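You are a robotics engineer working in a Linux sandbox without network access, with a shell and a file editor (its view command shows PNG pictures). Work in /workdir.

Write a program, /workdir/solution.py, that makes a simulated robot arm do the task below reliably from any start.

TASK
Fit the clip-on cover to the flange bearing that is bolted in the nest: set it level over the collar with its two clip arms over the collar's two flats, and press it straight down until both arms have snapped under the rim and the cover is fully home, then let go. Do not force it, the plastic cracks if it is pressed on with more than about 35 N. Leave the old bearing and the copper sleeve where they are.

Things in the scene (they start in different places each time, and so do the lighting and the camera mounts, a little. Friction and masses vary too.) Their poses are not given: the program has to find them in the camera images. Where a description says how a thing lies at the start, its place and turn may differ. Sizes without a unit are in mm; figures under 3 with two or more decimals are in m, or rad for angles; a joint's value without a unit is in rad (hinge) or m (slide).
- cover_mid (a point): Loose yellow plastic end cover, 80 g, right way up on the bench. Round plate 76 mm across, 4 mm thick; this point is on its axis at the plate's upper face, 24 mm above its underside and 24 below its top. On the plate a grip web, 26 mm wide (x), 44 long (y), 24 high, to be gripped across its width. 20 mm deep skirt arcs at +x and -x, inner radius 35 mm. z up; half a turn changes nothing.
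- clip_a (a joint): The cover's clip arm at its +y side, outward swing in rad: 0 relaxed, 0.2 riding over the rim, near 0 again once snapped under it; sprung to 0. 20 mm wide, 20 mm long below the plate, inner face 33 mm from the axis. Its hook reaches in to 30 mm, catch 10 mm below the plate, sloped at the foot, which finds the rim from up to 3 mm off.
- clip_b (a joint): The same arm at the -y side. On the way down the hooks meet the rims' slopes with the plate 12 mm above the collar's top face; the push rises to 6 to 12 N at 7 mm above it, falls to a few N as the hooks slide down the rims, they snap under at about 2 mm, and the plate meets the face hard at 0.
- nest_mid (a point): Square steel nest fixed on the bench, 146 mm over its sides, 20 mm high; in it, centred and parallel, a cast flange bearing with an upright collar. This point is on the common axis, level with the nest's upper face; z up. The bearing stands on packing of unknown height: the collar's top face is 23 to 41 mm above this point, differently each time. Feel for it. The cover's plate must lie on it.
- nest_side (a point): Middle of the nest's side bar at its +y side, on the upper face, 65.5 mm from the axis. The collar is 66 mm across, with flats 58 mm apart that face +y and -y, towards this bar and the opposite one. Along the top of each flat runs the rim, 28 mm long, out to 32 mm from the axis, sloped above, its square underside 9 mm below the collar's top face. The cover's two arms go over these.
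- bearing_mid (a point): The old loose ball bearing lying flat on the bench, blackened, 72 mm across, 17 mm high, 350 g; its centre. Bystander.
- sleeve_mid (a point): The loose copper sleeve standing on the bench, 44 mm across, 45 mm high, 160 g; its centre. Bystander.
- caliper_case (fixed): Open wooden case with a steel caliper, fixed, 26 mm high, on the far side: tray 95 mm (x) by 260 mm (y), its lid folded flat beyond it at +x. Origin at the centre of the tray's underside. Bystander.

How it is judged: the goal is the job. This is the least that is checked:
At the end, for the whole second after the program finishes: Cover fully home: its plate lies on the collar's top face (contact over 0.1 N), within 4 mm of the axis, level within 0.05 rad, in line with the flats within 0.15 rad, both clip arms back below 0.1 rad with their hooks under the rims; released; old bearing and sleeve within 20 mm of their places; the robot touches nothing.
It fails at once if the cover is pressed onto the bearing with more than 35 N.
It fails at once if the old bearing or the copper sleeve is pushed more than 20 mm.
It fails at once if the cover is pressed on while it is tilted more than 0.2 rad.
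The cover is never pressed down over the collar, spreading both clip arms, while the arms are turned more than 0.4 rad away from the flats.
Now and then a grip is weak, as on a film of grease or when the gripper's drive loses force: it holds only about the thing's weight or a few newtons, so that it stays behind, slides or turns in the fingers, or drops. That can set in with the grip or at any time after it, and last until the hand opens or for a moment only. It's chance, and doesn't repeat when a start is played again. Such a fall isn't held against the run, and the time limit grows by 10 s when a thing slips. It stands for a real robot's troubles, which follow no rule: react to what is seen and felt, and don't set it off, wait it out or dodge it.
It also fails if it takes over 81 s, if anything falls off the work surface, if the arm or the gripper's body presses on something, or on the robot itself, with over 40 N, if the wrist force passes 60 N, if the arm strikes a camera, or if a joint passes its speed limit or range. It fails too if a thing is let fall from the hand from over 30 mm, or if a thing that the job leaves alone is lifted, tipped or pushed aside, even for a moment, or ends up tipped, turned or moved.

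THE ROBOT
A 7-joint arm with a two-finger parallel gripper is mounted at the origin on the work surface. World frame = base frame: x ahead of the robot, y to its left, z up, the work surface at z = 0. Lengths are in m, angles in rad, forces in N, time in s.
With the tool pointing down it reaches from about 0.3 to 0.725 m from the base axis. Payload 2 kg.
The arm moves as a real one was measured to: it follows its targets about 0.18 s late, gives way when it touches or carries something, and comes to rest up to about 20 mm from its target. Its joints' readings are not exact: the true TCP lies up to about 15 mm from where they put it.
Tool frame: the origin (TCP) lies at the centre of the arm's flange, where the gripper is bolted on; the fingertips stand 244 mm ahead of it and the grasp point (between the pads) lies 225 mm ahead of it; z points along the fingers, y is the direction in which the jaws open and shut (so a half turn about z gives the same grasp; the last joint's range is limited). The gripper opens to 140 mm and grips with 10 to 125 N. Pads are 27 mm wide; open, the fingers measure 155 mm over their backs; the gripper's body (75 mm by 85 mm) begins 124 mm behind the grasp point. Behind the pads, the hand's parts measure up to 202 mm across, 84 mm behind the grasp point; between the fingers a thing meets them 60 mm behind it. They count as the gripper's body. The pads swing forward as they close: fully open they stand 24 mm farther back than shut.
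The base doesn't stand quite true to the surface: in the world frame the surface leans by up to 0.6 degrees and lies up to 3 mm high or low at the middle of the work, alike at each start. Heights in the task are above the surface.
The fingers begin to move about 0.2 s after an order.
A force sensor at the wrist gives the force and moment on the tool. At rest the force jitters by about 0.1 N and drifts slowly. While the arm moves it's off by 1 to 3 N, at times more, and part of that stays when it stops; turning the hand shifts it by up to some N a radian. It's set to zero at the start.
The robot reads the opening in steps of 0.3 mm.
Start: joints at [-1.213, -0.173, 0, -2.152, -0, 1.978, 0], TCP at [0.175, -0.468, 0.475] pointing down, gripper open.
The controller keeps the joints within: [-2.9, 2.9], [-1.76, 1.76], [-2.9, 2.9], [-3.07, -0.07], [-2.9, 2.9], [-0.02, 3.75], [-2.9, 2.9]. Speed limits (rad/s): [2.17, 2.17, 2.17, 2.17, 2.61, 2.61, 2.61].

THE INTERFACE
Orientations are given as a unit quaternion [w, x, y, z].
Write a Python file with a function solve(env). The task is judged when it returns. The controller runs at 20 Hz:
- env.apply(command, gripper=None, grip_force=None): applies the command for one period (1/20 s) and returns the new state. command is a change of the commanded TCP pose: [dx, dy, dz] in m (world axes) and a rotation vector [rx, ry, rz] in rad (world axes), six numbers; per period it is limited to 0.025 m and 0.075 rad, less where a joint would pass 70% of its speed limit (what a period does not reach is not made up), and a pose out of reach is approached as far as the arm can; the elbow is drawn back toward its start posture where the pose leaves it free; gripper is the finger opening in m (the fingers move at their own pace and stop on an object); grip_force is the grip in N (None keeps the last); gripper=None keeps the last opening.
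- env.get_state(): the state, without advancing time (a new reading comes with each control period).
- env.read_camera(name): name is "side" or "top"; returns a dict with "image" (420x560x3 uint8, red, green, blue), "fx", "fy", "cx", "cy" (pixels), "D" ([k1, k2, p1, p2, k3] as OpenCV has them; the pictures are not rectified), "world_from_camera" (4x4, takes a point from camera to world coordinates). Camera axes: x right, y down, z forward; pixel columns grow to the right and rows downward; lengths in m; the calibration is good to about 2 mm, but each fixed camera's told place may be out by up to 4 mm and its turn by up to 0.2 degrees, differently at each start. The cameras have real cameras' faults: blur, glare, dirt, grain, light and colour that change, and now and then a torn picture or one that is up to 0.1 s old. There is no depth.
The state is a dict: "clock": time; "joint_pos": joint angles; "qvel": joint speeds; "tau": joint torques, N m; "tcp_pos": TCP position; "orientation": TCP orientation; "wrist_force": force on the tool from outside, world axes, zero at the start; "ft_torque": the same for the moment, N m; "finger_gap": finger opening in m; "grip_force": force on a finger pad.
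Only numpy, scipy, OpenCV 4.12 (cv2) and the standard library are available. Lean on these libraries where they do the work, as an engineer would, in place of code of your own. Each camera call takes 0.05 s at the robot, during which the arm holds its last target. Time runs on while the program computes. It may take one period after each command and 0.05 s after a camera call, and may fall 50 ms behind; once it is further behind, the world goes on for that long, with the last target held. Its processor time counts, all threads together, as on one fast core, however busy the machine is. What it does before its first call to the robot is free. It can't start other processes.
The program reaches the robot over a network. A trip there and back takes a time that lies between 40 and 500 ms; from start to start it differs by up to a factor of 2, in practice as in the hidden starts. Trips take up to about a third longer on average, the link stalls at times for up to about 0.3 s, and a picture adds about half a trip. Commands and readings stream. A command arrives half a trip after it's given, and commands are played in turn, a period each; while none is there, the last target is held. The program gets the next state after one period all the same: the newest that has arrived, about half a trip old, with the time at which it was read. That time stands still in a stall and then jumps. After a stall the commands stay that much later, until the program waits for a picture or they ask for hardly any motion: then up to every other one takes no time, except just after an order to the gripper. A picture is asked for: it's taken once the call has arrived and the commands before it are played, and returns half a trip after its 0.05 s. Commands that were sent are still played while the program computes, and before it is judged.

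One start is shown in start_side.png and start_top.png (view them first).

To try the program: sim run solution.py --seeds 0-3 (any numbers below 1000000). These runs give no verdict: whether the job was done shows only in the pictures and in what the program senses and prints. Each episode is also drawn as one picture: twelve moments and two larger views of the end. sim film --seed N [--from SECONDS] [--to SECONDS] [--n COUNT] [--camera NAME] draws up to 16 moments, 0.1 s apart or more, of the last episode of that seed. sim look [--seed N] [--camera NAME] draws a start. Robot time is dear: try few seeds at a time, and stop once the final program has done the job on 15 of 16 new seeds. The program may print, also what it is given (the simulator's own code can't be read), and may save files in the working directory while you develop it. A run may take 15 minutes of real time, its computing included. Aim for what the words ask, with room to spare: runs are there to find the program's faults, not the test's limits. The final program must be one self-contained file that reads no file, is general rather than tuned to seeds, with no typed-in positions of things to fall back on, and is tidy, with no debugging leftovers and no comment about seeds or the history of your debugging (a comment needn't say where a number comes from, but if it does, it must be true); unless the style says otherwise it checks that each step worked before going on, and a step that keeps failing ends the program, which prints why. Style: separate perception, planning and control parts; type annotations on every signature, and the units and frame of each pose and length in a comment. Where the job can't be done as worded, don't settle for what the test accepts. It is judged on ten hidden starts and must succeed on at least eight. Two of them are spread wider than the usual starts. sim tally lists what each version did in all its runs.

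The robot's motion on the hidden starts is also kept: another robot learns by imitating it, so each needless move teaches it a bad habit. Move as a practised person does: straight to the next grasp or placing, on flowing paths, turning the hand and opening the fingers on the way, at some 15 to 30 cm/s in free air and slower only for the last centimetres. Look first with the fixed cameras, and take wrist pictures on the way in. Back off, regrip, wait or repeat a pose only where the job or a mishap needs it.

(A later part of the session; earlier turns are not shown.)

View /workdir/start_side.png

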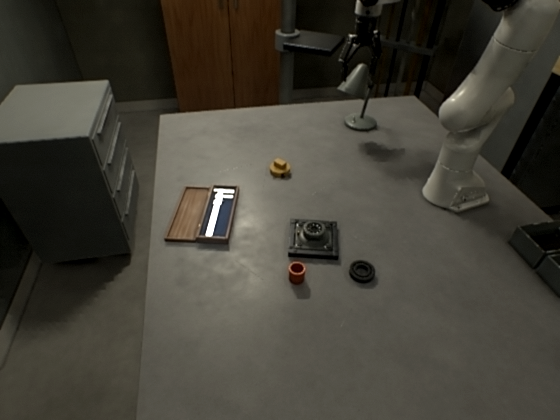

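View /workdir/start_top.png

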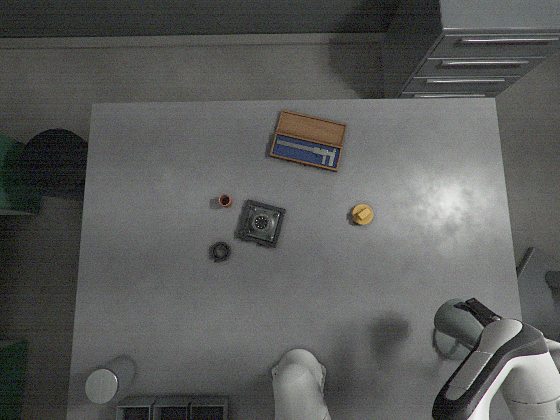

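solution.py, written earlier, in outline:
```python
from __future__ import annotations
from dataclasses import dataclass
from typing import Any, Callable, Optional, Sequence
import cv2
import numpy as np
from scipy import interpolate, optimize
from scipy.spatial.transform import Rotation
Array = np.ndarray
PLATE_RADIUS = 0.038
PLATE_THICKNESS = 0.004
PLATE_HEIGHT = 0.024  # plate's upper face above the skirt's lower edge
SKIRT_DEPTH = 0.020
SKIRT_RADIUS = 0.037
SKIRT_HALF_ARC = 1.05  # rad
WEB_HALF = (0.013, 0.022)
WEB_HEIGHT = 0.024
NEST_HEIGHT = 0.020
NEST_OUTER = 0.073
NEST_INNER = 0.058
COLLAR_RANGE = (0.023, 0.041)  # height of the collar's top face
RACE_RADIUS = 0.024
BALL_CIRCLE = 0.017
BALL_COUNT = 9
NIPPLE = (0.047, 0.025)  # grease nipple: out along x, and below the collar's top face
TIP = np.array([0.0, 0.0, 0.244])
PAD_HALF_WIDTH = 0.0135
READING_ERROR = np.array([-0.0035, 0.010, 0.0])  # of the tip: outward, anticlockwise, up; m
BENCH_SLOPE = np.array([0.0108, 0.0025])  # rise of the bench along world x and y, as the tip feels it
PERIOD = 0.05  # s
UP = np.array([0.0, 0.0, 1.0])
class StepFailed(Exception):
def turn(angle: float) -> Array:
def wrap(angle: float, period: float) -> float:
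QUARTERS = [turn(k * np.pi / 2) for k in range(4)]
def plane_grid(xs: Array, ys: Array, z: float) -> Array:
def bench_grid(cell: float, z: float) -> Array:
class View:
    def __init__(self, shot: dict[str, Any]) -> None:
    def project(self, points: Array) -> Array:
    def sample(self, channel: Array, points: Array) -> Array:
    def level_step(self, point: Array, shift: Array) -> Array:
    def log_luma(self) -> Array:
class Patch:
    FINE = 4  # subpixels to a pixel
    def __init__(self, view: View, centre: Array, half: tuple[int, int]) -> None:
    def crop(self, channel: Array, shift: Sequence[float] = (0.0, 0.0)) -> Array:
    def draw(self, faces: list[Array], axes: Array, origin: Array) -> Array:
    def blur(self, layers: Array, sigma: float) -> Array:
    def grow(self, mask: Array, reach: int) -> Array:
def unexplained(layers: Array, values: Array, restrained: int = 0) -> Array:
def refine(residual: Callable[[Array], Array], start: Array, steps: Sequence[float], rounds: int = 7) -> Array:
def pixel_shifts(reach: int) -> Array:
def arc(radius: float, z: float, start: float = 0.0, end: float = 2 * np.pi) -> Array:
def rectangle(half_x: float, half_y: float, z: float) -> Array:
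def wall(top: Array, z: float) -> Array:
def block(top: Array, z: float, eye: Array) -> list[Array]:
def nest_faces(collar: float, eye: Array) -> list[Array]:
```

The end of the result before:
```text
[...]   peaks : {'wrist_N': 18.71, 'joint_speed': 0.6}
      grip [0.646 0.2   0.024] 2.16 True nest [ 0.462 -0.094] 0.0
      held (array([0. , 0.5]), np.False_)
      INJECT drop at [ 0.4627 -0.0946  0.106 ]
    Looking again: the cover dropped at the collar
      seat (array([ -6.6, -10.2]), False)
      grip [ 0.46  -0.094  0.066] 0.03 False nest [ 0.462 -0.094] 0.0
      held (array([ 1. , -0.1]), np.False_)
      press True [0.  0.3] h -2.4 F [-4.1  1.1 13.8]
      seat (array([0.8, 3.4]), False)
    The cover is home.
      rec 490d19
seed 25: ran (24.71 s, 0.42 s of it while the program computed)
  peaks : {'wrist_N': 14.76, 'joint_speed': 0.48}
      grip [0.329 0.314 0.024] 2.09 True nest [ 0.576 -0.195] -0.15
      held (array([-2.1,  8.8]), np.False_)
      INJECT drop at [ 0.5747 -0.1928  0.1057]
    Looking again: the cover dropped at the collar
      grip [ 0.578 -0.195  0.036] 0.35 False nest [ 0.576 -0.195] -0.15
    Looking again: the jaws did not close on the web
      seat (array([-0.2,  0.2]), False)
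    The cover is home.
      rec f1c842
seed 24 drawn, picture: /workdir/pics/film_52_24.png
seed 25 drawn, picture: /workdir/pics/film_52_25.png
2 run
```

```bash
cd /workdir; cat > dev/a6.py <<'E'
import sys; sys.path.insert(0,'.')
from solution import *
import pickle
rows=[]
for f in sys.argv[1:]:
    L,I,N=pickle.load(open(f,'rb')); nest=find_nest(View(I[0][1]),View(I[1][1])); r=[]; print(nest)
    ks=[k for k in range(2,len(I)) if I[k][0]=='top'][:3]
    for k in ks:
        c=find_cover(View(I[k-1][1]),View(I[k][1]),nest,False); print(c)
        for sh in (I[k-1][1],I[k][1]):
            x0,y0=View(sh).project(nest.position+[0,0,.03]).astype(int)-[32,32]
            r.append(cv2.resize((255*(sh['image'][y0:y0+64,x0:x0+64,::-1]/255)**.8).astype(np.uint8),None,fx=5,fy=5,interpolation=cv2.INTER_CUBIC))
    r+=[r[0]*0]*(6-len(r)); rows.append(np.hstack(r))
cv2.imwrite('/tmp/h.png',np.vstack(rows))
E
python3 dev/a6.py data/rF1_79f735.pkl data/rF2_490d19.pkl data/rF2_f1c842.pkl data/rF1_169896.pkl
```

View /tmp/h.png

```text
Nest(position=array([ 0.52923195, -0.00167017,  0.02      ]), side_position=array([5.31193823e-01, 1.61119931e-04, 2.00000000e-02]), yaw=-0.4632704452294142, collar=0.028022789440426004)
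Cover(position=array([ 0.5548644 , -0.01243427,  0.042     ]), yaw=2.443460952792061, on_bench=False, tilted=False)
Cover(position=array([ 0.55657736, -0.01228027,  0.036     ]), yaw=2.548180707911721, on_bench=False, tilted=False)
Cover(position=array([ 0.55606124, -0.01631013,  0.042     ]), yaw=2.722713633111154, on_bench=False, tilted=False)
Nest(position=array([ 0.46166969, -0.09427977,  0.02      ]), side_position=array([ 0.46806045, -0.10087383,  0.02      ]), yaw=0.001427225182944566, collar=0.039756664146997946)
Cover(position=array([ 0.45952696, -0.09430636,  0.066     ]), yaw=0.03490658503988659, on_bench=False, tilted=False)
Nest(position=array([ 0.575907  , -0.19468939,  0.02      ]), side_position=array([ 0.57857888, -0.19035664,  0.02      ]), yaw=-0.15341916225946367, collar=0.04112769746682324)
Cover(position=array([ 0.57764602, -0.19495854,  0.036     ]), yaw=0.3490658503988659, on_bench=False, tilted=False)
Cover(position=array([ 0.57947047, -0.19815992,  0.048     ]), yaw=2.9670597283903604, on_bench=False, tilted=False)
Nest(position=array([ 0.44256477, -0.0008259 ,  0.02      ]), side_position=array([0.44398608, 0.00410124, 0.02      ]), yaw=0.18375788604173068, collar=0.03748597073246337)
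Cover(position=array([ 0.48332462, -0.10526775,  0.024     ]), yaw=0.4537856055185257, on_bench=False, tilted=False)
```

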